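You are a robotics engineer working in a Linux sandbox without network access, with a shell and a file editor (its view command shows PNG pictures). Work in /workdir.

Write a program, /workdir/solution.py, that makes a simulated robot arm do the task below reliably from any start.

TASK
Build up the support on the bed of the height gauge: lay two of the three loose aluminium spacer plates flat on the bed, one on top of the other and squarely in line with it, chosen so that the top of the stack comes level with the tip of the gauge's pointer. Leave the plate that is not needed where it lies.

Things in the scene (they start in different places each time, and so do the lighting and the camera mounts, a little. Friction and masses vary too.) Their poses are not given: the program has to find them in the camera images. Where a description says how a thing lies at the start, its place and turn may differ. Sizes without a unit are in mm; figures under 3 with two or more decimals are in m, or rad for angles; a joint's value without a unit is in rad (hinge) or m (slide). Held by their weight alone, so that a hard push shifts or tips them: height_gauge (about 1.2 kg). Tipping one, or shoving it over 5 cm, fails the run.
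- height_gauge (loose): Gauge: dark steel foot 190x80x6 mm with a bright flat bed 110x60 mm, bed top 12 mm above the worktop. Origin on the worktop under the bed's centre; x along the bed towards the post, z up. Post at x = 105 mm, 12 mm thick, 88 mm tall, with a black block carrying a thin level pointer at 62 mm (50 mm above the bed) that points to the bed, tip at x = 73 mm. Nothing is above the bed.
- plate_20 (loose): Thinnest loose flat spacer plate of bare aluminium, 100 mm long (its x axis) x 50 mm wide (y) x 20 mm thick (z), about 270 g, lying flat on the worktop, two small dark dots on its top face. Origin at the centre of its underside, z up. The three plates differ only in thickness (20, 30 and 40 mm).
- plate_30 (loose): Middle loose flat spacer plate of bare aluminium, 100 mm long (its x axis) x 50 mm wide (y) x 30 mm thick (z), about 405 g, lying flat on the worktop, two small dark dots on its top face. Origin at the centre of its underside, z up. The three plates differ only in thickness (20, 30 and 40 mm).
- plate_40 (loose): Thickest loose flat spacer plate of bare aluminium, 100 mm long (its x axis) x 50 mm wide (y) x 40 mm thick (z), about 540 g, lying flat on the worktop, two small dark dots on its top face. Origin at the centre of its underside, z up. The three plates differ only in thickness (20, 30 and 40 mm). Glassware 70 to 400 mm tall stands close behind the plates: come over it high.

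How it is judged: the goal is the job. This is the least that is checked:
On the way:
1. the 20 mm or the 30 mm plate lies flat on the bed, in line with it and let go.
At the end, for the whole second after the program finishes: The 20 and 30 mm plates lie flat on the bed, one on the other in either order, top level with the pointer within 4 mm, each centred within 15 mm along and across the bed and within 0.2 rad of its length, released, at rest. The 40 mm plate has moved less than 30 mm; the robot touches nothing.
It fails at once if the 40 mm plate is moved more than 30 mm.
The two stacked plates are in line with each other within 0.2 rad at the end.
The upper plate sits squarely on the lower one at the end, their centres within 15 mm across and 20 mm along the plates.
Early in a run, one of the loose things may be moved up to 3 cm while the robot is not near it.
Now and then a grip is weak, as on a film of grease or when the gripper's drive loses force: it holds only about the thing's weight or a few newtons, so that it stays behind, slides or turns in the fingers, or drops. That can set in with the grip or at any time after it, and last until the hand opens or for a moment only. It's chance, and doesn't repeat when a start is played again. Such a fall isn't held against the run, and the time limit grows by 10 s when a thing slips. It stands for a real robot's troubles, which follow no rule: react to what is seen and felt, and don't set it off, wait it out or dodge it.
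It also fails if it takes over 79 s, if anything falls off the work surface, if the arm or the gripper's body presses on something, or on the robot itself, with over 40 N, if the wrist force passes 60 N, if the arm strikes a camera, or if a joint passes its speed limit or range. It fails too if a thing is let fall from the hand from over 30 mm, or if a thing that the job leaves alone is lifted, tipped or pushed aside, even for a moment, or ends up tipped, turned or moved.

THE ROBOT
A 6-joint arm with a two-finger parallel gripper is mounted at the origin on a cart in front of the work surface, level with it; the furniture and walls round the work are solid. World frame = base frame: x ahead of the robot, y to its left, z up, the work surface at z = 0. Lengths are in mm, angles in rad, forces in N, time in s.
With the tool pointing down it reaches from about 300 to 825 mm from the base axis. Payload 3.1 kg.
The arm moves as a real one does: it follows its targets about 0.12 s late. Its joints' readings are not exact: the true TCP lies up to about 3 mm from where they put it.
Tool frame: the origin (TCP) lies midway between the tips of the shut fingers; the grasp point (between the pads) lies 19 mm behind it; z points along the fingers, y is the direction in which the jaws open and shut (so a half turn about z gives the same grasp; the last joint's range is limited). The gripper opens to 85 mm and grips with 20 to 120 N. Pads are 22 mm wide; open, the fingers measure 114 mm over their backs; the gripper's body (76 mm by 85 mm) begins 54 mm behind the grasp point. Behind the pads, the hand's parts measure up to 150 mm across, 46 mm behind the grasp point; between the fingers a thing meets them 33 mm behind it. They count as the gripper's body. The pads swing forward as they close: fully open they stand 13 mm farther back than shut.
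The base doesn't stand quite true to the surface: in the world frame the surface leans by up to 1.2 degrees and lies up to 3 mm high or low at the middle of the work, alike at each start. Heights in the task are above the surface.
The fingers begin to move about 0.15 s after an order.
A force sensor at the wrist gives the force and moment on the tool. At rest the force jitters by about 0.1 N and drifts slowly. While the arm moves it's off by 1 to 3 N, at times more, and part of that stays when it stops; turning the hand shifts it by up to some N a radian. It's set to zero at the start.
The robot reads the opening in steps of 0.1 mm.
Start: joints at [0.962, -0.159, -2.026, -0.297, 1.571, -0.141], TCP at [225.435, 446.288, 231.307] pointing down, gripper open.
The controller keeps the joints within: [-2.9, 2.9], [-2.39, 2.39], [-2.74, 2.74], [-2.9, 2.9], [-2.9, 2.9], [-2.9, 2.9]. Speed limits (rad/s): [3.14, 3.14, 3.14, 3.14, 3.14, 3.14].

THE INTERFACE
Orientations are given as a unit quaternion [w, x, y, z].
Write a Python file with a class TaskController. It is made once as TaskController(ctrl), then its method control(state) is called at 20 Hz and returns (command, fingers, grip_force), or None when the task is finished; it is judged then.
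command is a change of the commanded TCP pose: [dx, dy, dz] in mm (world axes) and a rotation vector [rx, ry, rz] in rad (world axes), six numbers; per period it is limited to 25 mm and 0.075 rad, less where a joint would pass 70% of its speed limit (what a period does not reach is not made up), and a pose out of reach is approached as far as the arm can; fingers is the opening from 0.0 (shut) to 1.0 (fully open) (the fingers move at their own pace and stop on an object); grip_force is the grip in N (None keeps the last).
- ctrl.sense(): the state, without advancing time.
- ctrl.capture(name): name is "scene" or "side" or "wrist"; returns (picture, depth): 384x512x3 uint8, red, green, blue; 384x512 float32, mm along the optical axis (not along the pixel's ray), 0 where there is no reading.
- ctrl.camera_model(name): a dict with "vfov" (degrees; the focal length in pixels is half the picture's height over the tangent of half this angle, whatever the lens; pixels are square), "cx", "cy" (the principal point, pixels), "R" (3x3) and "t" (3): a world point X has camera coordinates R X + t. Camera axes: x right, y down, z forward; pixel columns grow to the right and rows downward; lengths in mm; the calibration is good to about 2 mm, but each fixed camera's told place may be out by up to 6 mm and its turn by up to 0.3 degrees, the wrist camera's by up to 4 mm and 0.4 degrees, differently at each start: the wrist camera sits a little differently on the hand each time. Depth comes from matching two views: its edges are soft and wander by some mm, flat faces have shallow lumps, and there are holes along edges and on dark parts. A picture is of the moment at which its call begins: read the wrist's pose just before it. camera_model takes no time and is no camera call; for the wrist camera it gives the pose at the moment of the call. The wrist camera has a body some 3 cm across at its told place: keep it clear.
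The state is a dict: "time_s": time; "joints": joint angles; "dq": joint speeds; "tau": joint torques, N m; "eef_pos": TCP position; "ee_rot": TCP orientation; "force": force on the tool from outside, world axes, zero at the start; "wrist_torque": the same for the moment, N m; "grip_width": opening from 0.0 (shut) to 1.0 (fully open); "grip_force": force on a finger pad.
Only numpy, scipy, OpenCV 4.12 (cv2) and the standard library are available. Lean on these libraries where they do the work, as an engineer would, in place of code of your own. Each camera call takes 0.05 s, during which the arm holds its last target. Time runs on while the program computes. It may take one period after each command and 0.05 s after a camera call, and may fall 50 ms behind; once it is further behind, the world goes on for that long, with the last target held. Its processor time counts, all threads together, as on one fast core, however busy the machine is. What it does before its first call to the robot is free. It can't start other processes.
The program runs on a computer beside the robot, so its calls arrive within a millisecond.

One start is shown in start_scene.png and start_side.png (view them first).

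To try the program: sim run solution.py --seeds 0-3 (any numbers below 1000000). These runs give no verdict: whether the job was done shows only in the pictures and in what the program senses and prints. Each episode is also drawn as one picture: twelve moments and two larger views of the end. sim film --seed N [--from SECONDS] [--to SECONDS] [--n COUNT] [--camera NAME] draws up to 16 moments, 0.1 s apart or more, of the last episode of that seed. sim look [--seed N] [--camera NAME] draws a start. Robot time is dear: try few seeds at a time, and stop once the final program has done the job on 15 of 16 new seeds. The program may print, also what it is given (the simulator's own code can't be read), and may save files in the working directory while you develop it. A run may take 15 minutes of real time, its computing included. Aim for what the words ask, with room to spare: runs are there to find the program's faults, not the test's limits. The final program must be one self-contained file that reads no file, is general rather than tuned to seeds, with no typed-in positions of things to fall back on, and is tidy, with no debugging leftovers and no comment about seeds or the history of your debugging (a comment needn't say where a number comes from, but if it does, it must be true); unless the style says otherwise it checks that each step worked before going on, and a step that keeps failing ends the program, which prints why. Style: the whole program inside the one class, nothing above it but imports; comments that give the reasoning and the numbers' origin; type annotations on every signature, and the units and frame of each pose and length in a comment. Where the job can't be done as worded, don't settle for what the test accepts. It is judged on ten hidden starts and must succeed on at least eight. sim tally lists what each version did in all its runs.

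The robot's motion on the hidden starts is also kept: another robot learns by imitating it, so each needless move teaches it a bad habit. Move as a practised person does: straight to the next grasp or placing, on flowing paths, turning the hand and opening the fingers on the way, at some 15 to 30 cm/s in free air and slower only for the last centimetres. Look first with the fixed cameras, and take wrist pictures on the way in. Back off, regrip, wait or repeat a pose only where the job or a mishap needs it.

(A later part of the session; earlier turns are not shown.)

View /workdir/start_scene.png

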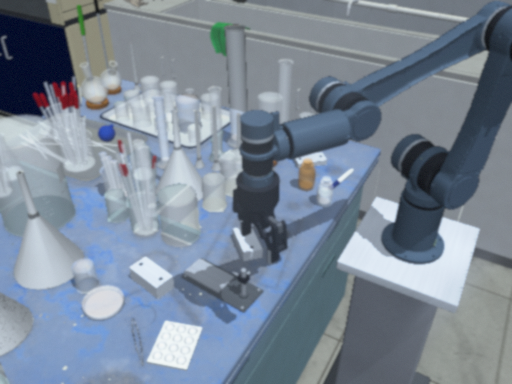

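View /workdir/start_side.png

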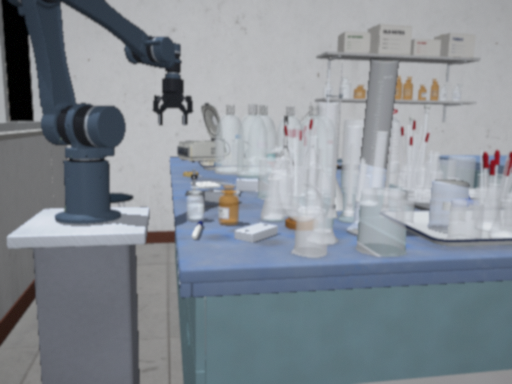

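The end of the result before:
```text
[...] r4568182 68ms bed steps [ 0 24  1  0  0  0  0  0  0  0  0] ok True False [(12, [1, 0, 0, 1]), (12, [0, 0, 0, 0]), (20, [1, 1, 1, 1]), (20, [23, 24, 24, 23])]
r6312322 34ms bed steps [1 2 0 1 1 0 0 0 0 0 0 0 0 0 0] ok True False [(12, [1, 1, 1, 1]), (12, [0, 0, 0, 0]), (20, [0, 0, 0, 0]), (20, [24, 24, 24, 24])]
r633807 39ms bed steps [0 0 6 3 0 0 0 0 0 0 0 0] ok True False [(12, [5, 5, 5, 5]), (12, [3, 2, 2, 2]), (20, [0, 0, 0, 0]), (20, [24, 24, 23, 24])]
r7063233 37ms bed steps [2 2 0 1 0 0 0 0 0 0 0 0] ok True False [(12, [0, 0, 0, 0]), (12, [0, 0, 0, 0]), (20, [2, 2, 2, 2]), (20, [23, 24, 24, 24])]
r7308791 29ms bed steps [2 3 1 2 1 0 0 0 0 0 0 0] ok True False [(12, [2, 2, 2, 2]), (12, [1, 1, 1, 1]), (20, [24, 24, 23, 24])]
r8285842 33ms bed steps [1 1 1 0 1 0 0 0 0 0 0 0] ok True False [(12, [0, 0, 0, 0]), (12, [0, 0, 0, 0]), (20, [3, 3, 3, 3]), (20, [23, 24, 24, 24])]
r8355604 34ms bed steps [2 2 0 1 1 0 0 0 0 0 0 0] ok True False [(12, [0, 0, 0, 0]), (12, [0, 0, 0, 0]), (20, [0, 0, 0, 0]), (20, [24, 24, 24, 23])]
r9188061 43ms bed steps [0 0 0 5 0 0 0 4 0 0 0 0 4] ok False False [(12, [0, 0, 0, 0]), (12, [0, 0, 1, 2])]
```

```bash
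cd /workdir && cat solution.py
```

```bash
cd /workdir && cat wrap.txt; cat ev.py; cat ed.py; ls
```

```text
from collections import deque
from dataclasses import dataclass
from itertools import product
from typing import Any, Generator, Optional

import cv2
import numpy as np
from numpy.lib.stride_tricks import sliding_window_view
from scipy.spatial.transform import Rotation


class TaskController:
    """Finds the plates and the bed by depth, then picks, carries and lays two plates.

    The pointer is 50 mm above the bed, and of 20, 30 and 40 only 20 + 30 makes 50.

    Conventions. Lengths are in mm, angles in rad, forces in N, times in s.
    - A *frame* is a 4x4 matrix into the world frame unless its comment says otherwise.
    - A *face frame* lies at the centre of a thing's top face, x along it, z up.
    - The *hand frame* is the tool frame turned half round its x axis: origin at the
      TCP, y along the jaws' travel, z up towards the wrist.
    - A *pose* is a frame written as [x, y, z, yaw, tilt x, tilt y], world axes. The
      yaw is not wrapped, so that it tells how far the last joint is wound.
    - A *height* is measured from the bench top, which leans in the world frame.
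    - A thing's *key* is the height of its top face when it stands on the bench.
    """

    Command = tuple[list[float], float, float]
    Steps = Generator[Command, None, None]

    # The things, from the task's description.
    FOOT, BED = 6, 12  # of the gauge
    ASIDE = 0  # a free patch of bench, where a plate can be put down for a while
    NEEDED = (20, 30)
    THINGS = (BED, *NEEDED, 40)
    # Half length and half width of each top face; mm, face frame.
    HALF = {FOOT: (95.0, 40.0), BED: (55.0, 30.0), **dict.fromkeys((ASIDE, 20, 30, 40), (50.0, 25.0))}
    FOOT_X = 40.0  # the foot's centre; mm, bed's face frame, measured in wrist pictures
    HALF_TURN = np.diag([-1.0, -1.0, 1.0, 1.0])  # a face taken from its other end

    # The robot, from its description.
    PERIOD = 0.05
    LAG = 0.17  # from sending a target to being there: one period and the 0.12 s lag
    STROKE = 85.0  # mm
    # The controller's first target (pose, world). The first reading lies some mm off it.
    START = (225.435, 446.288, 231.307, 0.962 + 0.141, 0.0, 0.0)

    # Map of the bench: cells of 5 mm over the reach ahead of the robot (world x, y).
    CELL = 5.0
    CORNER = (130.0, -650.0)
    SHAPE = (146, 270)
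    UNSEEN = 100.0  # height assumed where no camera has looked: above the post and small bottles

    # Motion.
    SPEED = 255.0  # mm/s, within the 15 to 30 cm/s asked for
    ACCEL = 900.0  # mm/s^2; a tenth of gravity, so it adds little to the load on the grip
    LEVER = 200.0  # mm of travel that count as much as a radian of turn, so at most 1.3 rad/s
    COLUMN = 10.0  # mm from the goal within which the hand may sink; about the fingers' play
    HEADROOM = 20.0  # mm kept above whatever is passed over
    CREEP = 12.0  # mm/s at touch-down; times LAG and the arm's 14 N/mm (measured) is under 30 N
    GRIP = 30.0  # N; over seven times the heavier plate's weight
    SHUT = 46.0  # mm of opening below which the fingers cannot be holding a 50 mm plate
    RELEASE = 70.0  # mm of opening to let go: 10 mm a side frees the plate and keeps the hand slim

    class Mishap(Exception):
        """A step went wrong in a way that another try may mend."""

    class Missing(Mishap):
        """A thing was searched for all along the bench; another try would add nothing."""

    @dataclass
    class Face:
        """What is known of a thing's top face."""

        frame: np.ndarray  # face frame, world, mm
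        score: float  # how well it matched, 1 being a perfect and whole sight of it
        exact: bool = False  # its outline has been measured with the wrist camera

    @dataclass
    class Grip:
        """A way to hold the hand over a face."""

        hand: np.ndarray  # hand frame in the face frame, mm
        opening: float  # of the fingers on the way in or out, mm
        cost: float  # points against it

    @dataclass
    class View:
        """One picture with what is worked out from it."""

        wrist: bool
        lens: np.ndarray  # 3x4, world point (mm) to homogeneous pixel
        eye: np.ndarray  # camera centre, world, mm
        grey: np.ndarray
        depth: np.ndarray  # mm along the optical axis, 0 without a reading
        outside: np.ndarray  # the same with the robot and its load blanked out
        points: np.ndarray  # of every second pixel, world, mm
        solid: np.ndarray  # which of the points are true surface, not robot or blurred edge
        bench: np.ndarray  # (a, b, c): bench top at z = a x + b y + c, world, mm
        peaks: np.ndarray  # greatest height seen in each map cell, mm

    def __init__(self, ctrl: Any) -> None:
        cv2.setNumThreads(1)  # all threads' time is charged, so more of them gain nothing
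        self.ctrl = ctrl
        self.cells = np.moveaxis(np.indices(self.SHAPE), 0, -1) * self.CELL + self.CORNER  # world xy, mm
        self.things = np.zeros(self.SHAPE, np.float32)  # height of what has been seen in each cell, mm
        self.hidden = np.full(self.SHAPE, self.UNSEEN, np.float32)  # height of what could hide in it
        self.heights = self.padded = self.hidden  # the greater of the two, and that widened by a margin
        self.bench = np.zeros(3)  # as in View, from the latest wrist picture
        self.stencils = {key: self._stencils(key) for key in self.THINGS}
        self.faces: dict[int, TaskController.Face] = {}
        self.stack: list[int] = []  # plates found to lie right on the bed, lowest first
        self.load: Optional[int] = None  # key of the plate in the hand
        self.held = np.eye(4)  # its face frame in the hand frame, mm
        self.askew = False  # the last picture did not show the load where it should be
        self.grips = {key: self._grips(key) for key in self.NEEDED}
        self.grip: Optional[TaskController.Grip] = None  # the way chosen for the present goal
        self.room = np.inf  # the hand's clearance there, mm
        self.homes: dict[int, np.ndarray] = {}  # frame of each plate's underside where it was first gripped
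        self.decoys: list[tuple[int, np.ndarray]] = []  # (key, world xy in mm) of false sightings
        self.fallen: dict[int, np.ndarray] = {}  # where each lost plate was last held, world, mm

        self.pose = np.array(self.START)  # where the hand is wanted now (pose, world)
        self.velocity = np.zeros(6)  # of that pose, per second
        self.sent = self.pose.copy()  # the pose that the commands so far add up to
        self.forces: deque = deque(maxlen=8)  # force on the hand, world axes, latest last
        self.opening = self.STROKE  # wanted between the fingers, mm
        self.owed = 0.0  # s of travel to make up after a picture
        self.state = ctrl.sense()
        self.steps = self._job()

    def control(self, state: dict) -> Optional[Command]:
        """Give the next command, or None when the job is done or given up."""
        self.state = state
        self.forces.append(np.array(state["force"]))
        return next(self.steps, None)

    # ------------------------------------------------------------------ the job

    def _job(self) -> Steps:
        """Lay one plate after the other, trying again after a mishap."""
        fixed = [self._view("scene"), self._view("side")]
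        for view in fixed:
            self._update_map(view)
        self._look()
        self._look_round(fixed)
        reason = "the plates do not stay in place"
        for _ in range(9):  # two are needed; at some 7 s each, nine fit in the time limit
            try:
                key = self._next_plate()
                yield from self._find(key)
                if not self._seated(key, self._support()):
                    yield from self._pick(key)
                    yield from self._lay(key)
                self.stack.append(key)
                if len(self.stack) == len(self.NEEDED):
                    print("Done: the stack is in line with the bed and level with the pointer.")
                    return
            except self.Mishap as mishap:
                reason = str(mishap)
                print(f"{self.state['time_s']:.1f} s: {reason}")
                if self.load is not None or isinstance(mishap, self.Missing):
                    break
        yield from self._halt()
        print(f"Giving up: {reason}")

    def _support(self) -> int:
        """Key of the thing that the next plate goes on."""
        return self.stack[-1] if self.stack else self.BED

    def _next_plate(self) -> int:
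        """Key of the plate to fetch: the top one if any lie astray on the gauge, otherwise the nearer."""
        if self.stack and not self._seated(self.stack[0], self.BED):
            self.stack.clear()  # it, or the gauge under it, has been moved since it was laid
        todo = [key for key in self.NEEDED if key not in self.stack]
        astray = [key for key in todo if self._on_gauge(key)]
        if astray:
            return max(astray, key=lambda key: self.faces[key].frame[2, 3])

        def distance(key: int) -> float:
            if key in self.fallen:
                return 0.0
            if key not in self.faces:
                return np.inf
            return float(np.linalg.norm(self.faces[key].frame[:2, 3] - self.pose[:2]))

        return min(todo, key=distance)

    def _on_gauge(self, key: int) -> bool:
        """Whether a plate is known to lie raised off the bench, on or against the bed."""
        if key not in self.faces or self.BED not in self.faces:
            return False
        x, y, z = self._into(self.faces[self.BED].frame, self.faces[key].frame[:3, 3])  # bed's face frame, mm
        return abs(x) < 95.0 and abs(y) < 55.0 and z + self.BED > key + 3.0

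    def _blocked(self) -> bool:
        """Whether a plate lies on the gauge that must be put right before the load can go there."""
        return any(self._on_gauge(key) and not (key in self.stack and self._seated(key, self.BED))
                   for key in self.NEEDED)

    def _seated(self, key: int, support: int) -> bool:
        """Whether a plate lies flat, centred and in line on the support and over the bed."""
        if any(k not in self.faces or not self.faces[k].exact for k in (key, support, self.BED)):
            return False
        for under, rise, leeway in ((support, key, 8.0), (self.BED, key + support * (support != self.BED), 11.0)):
            # The plate in the face frame of what is under it, mm. The limits lie well inside
            # the job's 15 mm off centre, 0.2 rad of turn and 4 mm in height.
            offset = np.linalg.inv(self.faces[under].frame) @ self.faces[key].frame
            if (np.abs(offset[:2, 3]).max() > leeway or abs(offset[1, 0]) > 0.1
                    or abs(offset[2, 3] - rise) > 3.0 or offset[2, 2] < np.cos(0.05)):
                return False
        return True

    def _find(self, key: int) -> Steps:
        """Make sure that a thing's place is known, searching for it only if need be."""
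        if key in self.faces:
            return
        stations = []  # hand poses, world; from 180 mm up a picture is over 500 mm wide
        if key in self.fallen:
            over = np.array([*self.fallen[key][:2], 180.0, self.pose[3], 0.0, 0.0])
            over[3] += self._wind(over) - np.clip(self._wind(over), -2.5, 2.5)
            stations.append(over)
        else:
            self._look_round([self._view("scene"), self._view("side")])
        # Then along the bench at mid reach, the far side first as it has been seen least.
        for bearing in np.copysign(1.0, self.pose[1]) * np.array([0.1, -0.7, 0.9]):
            stations.append(np.array([430.0 * np.cos(bearing), 430.0 * np.sin(bearing), 180.0, bearing, 0.0, 0.0]))
        for goal in stations:
            ticks = 0
            while key not in self.faces:
                ticks += 1
                arrived = self._gap(goal) < self.COLUMN and self.pose[2] > goal[2] - 5.0
                picture = ticks % 7 == 0
                yield self._fly(goal, arch=0.0, picture=picture)
                self._check_grip()
                if picture:
                    self._look()
                    if arrived:
                        break
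            if key in self.faces:
                return
        raise self.Missing(f"the {self._name(key)} is nowhere to be seen with a broad face up")

    def _pick(self, key: int) -> Steps:
        """Fly to a plate, measuring it on the way in, and grip it across its width."""
        goal = yield from self._approach(key)
        self.opening = 0.0  # the fingers start late, so they are ordered during the last millimetres
        firm = False
        for tick in range(14):  # they need 0.4 s
            yield self._fly(goal)
            if tick == 3 and any(k not in self.faces for k in (self.BED, *self.NEEDED)):
                self._look_round([self._view("scene")])  # the arm now hides other things than before
            firm = self.state["grip_force"] > self.GRIP / 2 and self._width() < 2 * self.HALF[key][1] + 3.0
            if firm:
                break
        if not firm or self._width() < self.SHUT:
            reason = f"no firm grip on the {self._name(key)}: {self._width():.0f} mm, {self.state['grip_force']:.0f} N"
            yield from self._let_go()
            raise self.Mishap(reason)
        face = self.faces.pop(key)
        self.load, self.askew = key, False
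        self.homes.setdefault(key, face.frame @ self._shift(0.0, 0.0, -key))
        self._erase(face.frame, key)
        self._hold(face.frame)
        self.held[1, 3] = 0.0  # the jaws have centred it

    def _lay(self, key: int) -> Steps:
        """Carry the plate to its support, set it down by feel, let go and see that it lies right."""
        support = self._support()
        try:
            yield from self._find(support)
            aside = self._blocked() or (yield from self._approach(support)) is None
            if aside:
                self.faces[self.ASIDE] = self.Face(self._free_place(), 1.0, True)
                yield from self._approach(self.ASIDE)
        except self.Mishap:
            if self.load is None:  # dropped: stop, and let it come to rest before looking
                yield from self._halt(0.4)
                self._look()
            raise
        finally:
            self.faces.pop(self.ASIDE, None)
        self._stop_sinking(0.5)
        self.velocity[:] = 0.0
        yield from self._let_go()
        self.faces[key] = self.Face(self._hand() @ self.held, 0.0)
        # The fingers hide it from the camera, so it is put on the map from here.
        self.things[self._footprint(self.faces[key].frame, key, 0.0)] = self._height(self.faces[key].frame)
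        self.load = None
        yield from self._withdraw(key, last=bool(self.stack) and not aside)
        if aside:
            raise self.Mishap(f"the other plate is out of line with the bed, so the {self._name(key)} is put aside")
< truncated lines 293-890 >
...p), scores + 0.2)
        scores -= 0.001 * away[spots][:, None]  # of equal matches, the least moved
        spot, turn = np.unravel_index(scores.argmax(), scores.shape)
        if scores[spot, turn] < (0.25 if views[0].wrist else 0.42):  # the outline fit checks the former
            return None
        place, bench = cells[spots][spot], self.bench
        pose = np.array([*place, self._level(bench, place) + height, yaws[turn], bench[1], -bench[0]])
        return self.Face(self._to_frame(pose), float(scores[spot, turn]))

    def _track(self, view: View, key: int) -> None:
        """Bring a thing's face up to date from a wrist picture."""
        known = self.faces.get(key)
        gone = seen = 0.0  # shares of its face that the camera sees through, and sees at all
        height, near = float(key), None
        if known is not None:
            rise = self._into(known.frame, self._hits(view, self._spread(known.frame, key), view.depth))[..., 2]
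            gone, seen = np.mean(rise < -6.0), np.mean(rise < 25.0)
            # The side that a moved thing has left may be hidden, so its other side is watched too.
            doubt = max(gone, self._overhang(view, known.frame, key))
            fitted = self._fit(view, known.frame, key) if doubt < 0.08 and seen > 0.1 else None
            if fitted is not None and (fitted.exact or known.exact):
                self.faces[key] = self.Face(fitted.frame, 1.0, True)
                return
            if known.exact and doubt < 0.03:
                return  # out of sight, or too little of it in sight to say more
            if known.exact or abs(self._height(known.frame) - key) > 8.0:
                height, near = self._height(known.frame), known.frame[:2, 3]
        found = self._search([view], key, height, near)
        fitted = found and self._fit(view, found.frame, key)
        if fitted:
            if known and known.exact and key != self.BED:  # it has been moved
                self._erase(known.frame, key)
                self._update_map(view)
            self.faces[key] = fitted
        elif found and known and gone > 0.1 and np.linalg.norm((found.frame - known.frame)[:2, 3]) < 55.0:
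            self.faces[key] = found
        elif gone > 0.4 or seen > 0.97 and not known.exact:
            self._forget(key)

    def _overhang(self, view: View, face: np.ndarray, key: int) -> float:
        """Share of a line 10 mm outside a face frame's outline (world, mm) on which the face is seen to go on."""
        grid = self._spread(face, key, 10.0)
        line = np.vstack([grid[0], grid[-1], grid[:, 0], grid[:, -1]])
        return float(np.mean(np.abs(self._into(face, self._hits(view, line, view.outside))[:, 2]) < 2.0))

    def _forget(self, key: int) -> None:
        """Drop a face that did not stand a closer look, so that the fixed cameras do not offer it again."""
        face = self.faces.pop(key)
        self.decoys.append((key, face.frame[:2, 3]))
        if face.exact and key in self.NEEDED:  # it was there, so it has been knocked off or has slid
            self.fallen[key] = face.frame[:3, 3]

    def _measure_load(self, view: View) -> None:
        """See how the plate sits in the fingers. The camera's mounting error then cancels in laying it."""
        fitted = self._fit(view, self._hand() @ self.held, self.load, loose=True)
        self.askew = fitted is None
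        if fitted is not None:
            self._hold(fitted.frame)

    def _hold(self, face: np.ndarray) -> None:
        """Note where the load, whose face frame (world, mm) is given, sits in the hand."""
        offset = np.linalg.inv(self._hand()) @ face
        if offset[0, 0] < 0.0:  # its ends are alike: keep its x along the hand's
            offset = offset @ self.HALF_TURN
        pose = self._to_pose(offset, 0.0)
        pose[4] = 0.0  # flat jaws do not let it roll
        self.held = self._to_frame(pose)

    def _erase(self, face: np.ndarray, key: int) -> None:
        """Take a plate off the map where its face frame (world, mm) was, with the blur round it."""
        top = self._height(face)
        there = self._footprint(face, key, 16.0) & (self.things < top + 4.0)
        self.things[there] = np.minimum(self.things[there], max(top - key, 0.0))

    def _find_fallen(self, view: View, key: int) -> None:
        """Look for a lost plate, which may lie at any height and aslant, as a flat patch of its size."""
        smooth = cv2.blur(view.points, (3, 3))
        normals = np.cross(cv2.Sobel(smooth, -1, 0, 1), cv2.Sobel(smooth, -1, 1, 0))
        upward = np.abs(normals[..., 2]) > 0.8 * np.linalg.norm(normals, axis=-1)
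        raised = view.points[..., 2] - self._level(view.bench, view.points) > min(key, 20) - 5.0
        mask = cv2.erode((view.solid & upward & raised).astype(np.uint8), np.ones((2, 2), np.uint8))
        count, labels, stats, _ = cv2.connectedComponentsWithStats(mask, connectivity=4)
        found = []
        for label in range(1, count):
            if stats[label, cv2.CC_STAT_AREA] < 150:
                continue
            patch = view.points[labels == label].astype(float)
            axes = np.linalg.eigh(np.cov(patch.T))[1]
            frame = self._shift(*patch.mean(axis=0))
            up = axes[:, 0] * np.sign(axes[2, 0])
            frame[:3, :3] = np.c_[axes[:, 2], np.cross(up, axes[:, 2]), up]
            centre, sides, angle = cv2.minAreaRect(self._into(frame, patch)[:, :2].astype(np.float32))
            # The patch is 100 x 50 mm, less what the soft edges take away.
            if not (70.0 < max(sides) < 112.0 and 32.0 < min(sides) < 62.0):
                continue
            yaw = np.radians(angle + (0.0 if sides[0] > sides[1] else 90.0))
            fitted = self._fit(view, frame @ self._to_frame(np.array([*centre, 0.0, yaw, 0.0, 0.0])), key)
            if fitted and fitted.exact and not any(self._could_be(fitted, k) for k in self.THINGS if k != key):
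                found.append(fitted)
        if found:
            self.faces[key] = min(found, key=lambda face: np.linalg.norm(face.frame[:2, 3] - self.fallen[key][:2]))
            del self.fallen[key]

    def _could_be(self, face: Face, key: int) -> bool:
        """Whether a face is a given thing's: by its place if that is known, otherwise by its height."""
        if key in self.faces and self.faces[key].exact:
            return bool(np.linalg.norm((self.faces[key].frame - face.frame)[:3, 3]) < 15.0)
        return abs(self._height(face.frame) - key) < 1.2 and face.frame[2, 2] > np.cos(0.05)

    def _spread(self, frame: np.ndarray, key: int, margin: float = -5.0) -> np.ndarray:
        """A grid of world points (mm) on a face frame, reaching `margin` mm beyond the thing's edges."""
        length, width = np.add(self.HALF[key], margin)
        x, y = np.meshgrid(np.linspace(-length, length, 25), np.linspace(-width, width, 11))
        return self._out_of(frame, np.dstack([x, y, np.zeros_like(x)]))

    def _fit(self, view: View, frame: np.ndarray, key: int, loose: bool = False) -> Optional[Face]:
        """Measure a face from a guess of its frame (world, mm): first its plane, then its outline.

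        The result is exact if edges were seen both along and across it; what no edge shows
        stays as guessed. A `loose` guess may be far out in height and slant.
        """
        half = np.array(self.HALF[key])
        # Stations on the outline with their outward normals; face frame, mm.
        stations, normals = [], []
        for axis, count in ((0, 9), (1, 15)):
            for sign in (-1.0, 1.0):
                for place in np.linspace(-1.0, 1.0, count) * (half[1 - axis] - 6.0):
                    stations.append(np.roll([sign * half[axis], place], axis))
                    normals.append(np.roll([sign, 0.0], axis))
        stations, normals = np.c_[stations, np.zeros(len(stations))], np.c_[normals, np.zeros(len(normals))]
        steps = np.arange(-18.0, 18.0, 0.5)  # mm outwards from each station
        lines = stations[:, None] + steps[:, None] * normals[:, None]

        for _ in range(2):
            frame = self._fit_plane(view, frame, key, loose)
            if frame is None:
                return None
            hits = self._into(frame, self._hits(view, self._out_of(frame, lines), view.depth))
            # Going outwards, the edge is where the surface first drops 2.5 mm (under half the
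            # bed's 6 mm step), provided that the face itself was seen just before.
            on_face = np.abs(hits[..., 2]) < 2.5
            dropped = (hits[..., 2] <= -2.5) & (np.cumsum(on_face, axis=1) > 0)
            line, first = np.arange(len(lines)), dropped.argmax(axis=1)
            before = on_face[line[:, None], np.maximum(first[:, None] - np.arange(1, 9), 0)]
            good = (first > 7) & (before.sum(axis=1) >= 5)
            if good.sum() < 6:
                return None
            # Where the thing's side is in view, the point seen on it marks the edge better.
            out = np.minimum(steps[first], ((hits[line, first] - stations) * normals).sum(axis=1))[good]
            s, n = stations[good], normals[good]
            # Unknowns: shift x, y, turn, and a widening of the whole outline by the blur.
            terms = np.c_[n[:, :2], s[:, 0] * n[:, 1] - s[:, 1] * n[:, 0], np.ones(len(s))]
            prior, weights = np.diag([1 / 5.0, 1 / 5.0, 1 / 0.1, 1.0]) ** 2, np.ones(len(s))
            for scale in (6.0, 3.0, 1.5, 1.5):
                move = np.linalg.solve(terms.T * weights @ terms + prior, terms.T * weights @ out)
                weights = 1.0 / (1.0 + ((out - terms @ move) / scale) ** 2)
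            frame = frame @ self._to_frame(np.array([move[0], move[1], 0.0, move[2], 0.0, 0.0]))

        agree = np.abs(out - terms @ move) < 2.5
        rise = self._into(frame, self._hits(view, self._spread(frame, key), view.depth))[..., 2]
        if agree.mean() < 0.75 or abs(move[3]) > 3.0 or np.mean(rise < -4.0) > 0.05:
            return None  # not this shape
        ends, sides = np.abs(n[agree, :2]).sum(axis=0)
        return self.Face(frame, 1.0, bool(ends >= 4 and sides >= 8))

    def _fit_plane(self, view: View, frame: np.ndarray, key: int, loose: bool) -> Optional[np.ndarray]:
        """Move a face frame (world, mm) into the plane of the surface seen on it."""
        hits = self._into(frame, self._hits(view, self._spread(frame, key), view.depth)).reshape(-1, 3)
        hits = hits[(np.abs(hits[:, 2]) < (28.0 if loose else 5.0))
                    & (np.abs(hits[:, :2]) < np.add(self.HALF[key], (10.0, -3.0))).all(axis=1)]
        if len(hits) < 60:  # under a quarter of the face: keep the guess, if that was a good one
            return None if loose or len(hits) < 15 else frame
        terms, plane = np.c_[hits[:, :2], np.ones(len(hits))], np.array([0.0, 0.0, np.median(hits[:, 2])])
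        for scale in (8.0, 4.0, 2.0, 1.0, 1.0) if loose else (1.5, 1.0):
            weights = 1.0 / (1.0 + ((hits[:, 2] - terms @ plane) / scale) ** 2) ** 2
            # The damping keeps the guessed slant where only a strip of the face is seen.
            plane = np.linalg.solve(terms.T * weights @ terms + np.diag([400.0, 400.0, 0.0]),
                                    terms.T * weights @ hits[:, 2])
        frame = frame @ self._to_frame(np.array([0.0, 0.0, plane[2], 0.0, plane[1], -plane[0]]))
        pose = self._to_pose(frame, 0.0)
        lean = np.array([view.bench[1], -view.bench[0]])
        if not loose and np.linalg.norm(pose[4:] - lean) < 0.03:
            pose[4:] = lean  # it lies flat, and the large bench shows that slant best
        return self._to_frame(pose)

    # ------------------------------------------------------------------ geometry

    def _cell(self, places: np.ndarray) -> tuple[np.ndarray, np.ndarray, np.ndarray]:
        """Nearest map row and column for world xy (mm), and whether the place is on the map."""
        row, column = (np.rint((places[..., i] - self.CORNER[i]) / self.CELL).astype(int) for i in (0, 1))
        on_map = (row >= 0) & (row < self.SHAPE[0]) & (column >= 0) & (column < self.SHAPE[1])
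        return np.clip(row, 0, self.SHAPE[0] - 1), np.clip(column, 0, self.SHAPE[1] - 1), on_map

    def _footprint(self, face: np.ndarray, key: int, margin: float) -> np.ndarray:
        """Mask of the map cells under a thing with a given face frame (world, mm), and `margin` mm round it."""
        mask, cut = np.zeros(self.SHAPE, bool), self._around(face[:3, 3], 110.0)
        local = (self.cells[cut] - face[:2, 3]) @ face[:2, :2]
        mask[cut] = (np.abs(local) < np.add(self.HALF[key], margin)).all(axis=-1)
        return mask

    def _height(self, frame: np.ndarray) -> float:
        """Height (mm) of a frame's origin above the bench."""
        return float(frame[2, 3] - self._level(self.bench, frame[:3, 3]))

    def _around(self, place: np.ndarray, distance: float) -> tuple[slice, slice]:
        """The map's rows and columns within a distance (mm) of a world place (mm), or of the map's edge."""
        row, column, _ = self._cell(place)
        span = int(distance / self.CELL)
        return slice(max(row - span, 0), row + span), slice(max(column - span, 0), column + span)

    @staticmethod
    def _level(bench: np.ndarray, places: np.ndarray) -> np.ndarray:
        """World z (mm) of a bench plane under world points (mm)."""
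        return bench[0] * places[..., 0] + bench[1] * places[..., 1] + bench[2]

    @staticmethod
    def _shift(x: float, y: float, z: float) -> np.ndarray:
        """The frame that is only shifted (mm)."""
        frame = np.eye(4)
        frame[:3, 3] = x, y, z
        return frame

    @staticmethod
    def _into(frame: np.ndarray, points: np.ndarray) -> np.ndarray:
        """Points (mm) given in a frame's parent, expressed in the frame."""
        return (points - frame[:3, 3]) @ frame[:3, :3]

    @staticmethod
    def _out_of(frame: np.ndarray, points: np.ndarray) -> np.ndarray:
        """Points (mm) given in a frame, expressed in its parent."""
        return points @ frame[:3, :3].T + frame[:3, 3]

    @classmethod
    def _to_frame(cls, pose: np.ndarray) -> np.ndarray:
        """The frame of a pose: turned about z by the yaw, then tilted."""
        frame = cls._shift(*pose[:3])
        frame[:3, :3] = (Rotation.from_rotvec([*pose[4:], 0.0]) * Rotation.from_euler("z", pose[3])).as_matrix()
        return frame

    @staticmethod
    def _to_pose(frame: np.ndarray, near_yaw: float) -> np.ndarray:
        """The pose of a frame, with its yaw within half a turn of `near_yaw`."""
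        axis = np.array([-frame[1, 2], frame[0, 2], 0.0])
        sine = max(np.linalg.norm(axis), 1e-12)
        tilt = axis / sine * np.arctan2(sine, frame[2, 2])
        upright = Rotation.from_rotvec(-tilt).as_matrix() @ frame[:3, :3]
        yaw = near_yaw + (np.arctan2(upright[1, 0], upright[0, 0]) - near_yaw + np.pi) % (2 * np.pi) - np.pi
        return np.array([*frame[:3, 3], yaw, *tilt[:2]])
```

```text

import pickle, time, os
_Base = TaskController
class _Rec:
    def __init__(s,c): s.c=c; s.fr=[]
    def sense(s): s.last=s.c.sense(); return s.last
    def camera_model(s,n): s.m=s.c.camera_model(n); return s.m
    def capture(s,n):
        r=s.c.capture(n); s.fr.append((n,s.last,r,s.m)); return r
class TaskController(_Base):
    def __init__(self,ctrl):
        self.rec=_Rec(ctrl); self.log=[]; self.ev=[]
        super().__init__(self.rec)
    def _look(self,target=None):
        t0=time.process_time(); super()._look(target)
        self.ev.append('%.2f look(%s) %.0fms @%s '%(self.state['time_s'],target,1e3*(time.process_time()-t0),np.round(self.state['eef_pos']))+' | '.join('%d%s h%.1f %s'%(k,'E' if f.exact else 'c',self._height(f.frame),np.round(self._to_pose(f.frame,0)[[0,1,3]],2).tolist()) for k,f in sorted(self.faces.items()))+(' held %s'%np.round(self._to_pose(self.held,0),2).tolist() if self.load else ''))
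    def _goal(self,key,settled=False):
        g=super()._goal(key,settled)
        self.ev.append('     goal %s room %.1f open %.0f pen %.1f'%(np.round(g,2).tolist(),self.room,self.grip.opening,self.grip.cost))
        if settled: self.rooms=getattr(self,'rooms',[])+[(key,round(min(self.room,99)),round(self.grip.cost))]
        return g
    def _seated(self,key,support):
        r=super()._seated(key,support)
        if key in self.faces and support in self.faces:
            o=self._to_pose(np.linalg.inv(self.faces[support].frame)@self.faces[key].frame,0); o[3]=(o[3]+1.5708)%3.1416-1.5708
            if abs(o[:2]).max()<40: print('  seated',key,support,r,np.round(o,2).tolist())
        return r
    def control(self,s):
        try: c=super().control(s)
        except Exception:
            import traceback; print(traceback.format_exc()); c=None
        self.log.append((s,self.pose.copy(),np.zeros(2),c))
        if c is None:
            n='r%d'%(time.time_ns()//1000%10**7)
            print('log',n,getattr(self,'rooms',''))
            pickle.dump((self.log,self.rec.fr[:36],self.ev,self.heights),open('/workdir/data/%s.pkl'%n,'wb'))
        return c
import pickle,sys,numpy as np
np.set_printoptions(precision=1,suppress=True,linewidth=200)
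log,fr,ev,H=pickle.load(open('data/%s.pkl'%sys.argv[1],'rb'))
if len(sys.argv)==2: print('\n'.join(ev))
else:
  p=None
  for s,q,b,c in log:
    v=0 if p is None else np.linalg.norm(s['eef_pos']-p['eef_pos'])/(s['time_s']-p['time_s']);p=s
    if float(sys.argv[2])<=s['time_s']<=float(sys.argv[3]): print('%.2f'%s['time_s'],q[:3],'%.2f'%q[3],s['eef_pos'],'v%3.0f'%v,'b',b[:2],'F',s['force'],'w%.1f %.0f'%(s['grip_width']*85,s['grip_force']))
import re
s=open('solution.py').read()
def block(a,b,new):
    global s
    i=s.index(a);j=s.index(b,i);s=s[:i]+new+s[j:]
def rep(a,b):
    global s
    assert s.count(a)==1,(a,s.count(a));s=s.replace(a,b)
def save(): open('solution.py','w').write(s)
a.png
a.py
b.png
data
dev.py
devA.py
devB.py
e1.py
e10.py
e11.py
e12.py
e13.py
e14.py
e2.py
e3.py
e4.py
e5.py
e6.py
e7.py
e8.py
e9.py
ed.py
ev.py
fl.py
ft.py
ft2.py
inj.txt
off.py
pics
pl.py
probe.py
probe2.pkl
probe2.py
rp.py
scene.png
side.png
solution.py
st.py
start_scene.png
start_side.png
top.png
top.py
v.py
v1.py
wrap.txt
wrist.png
```

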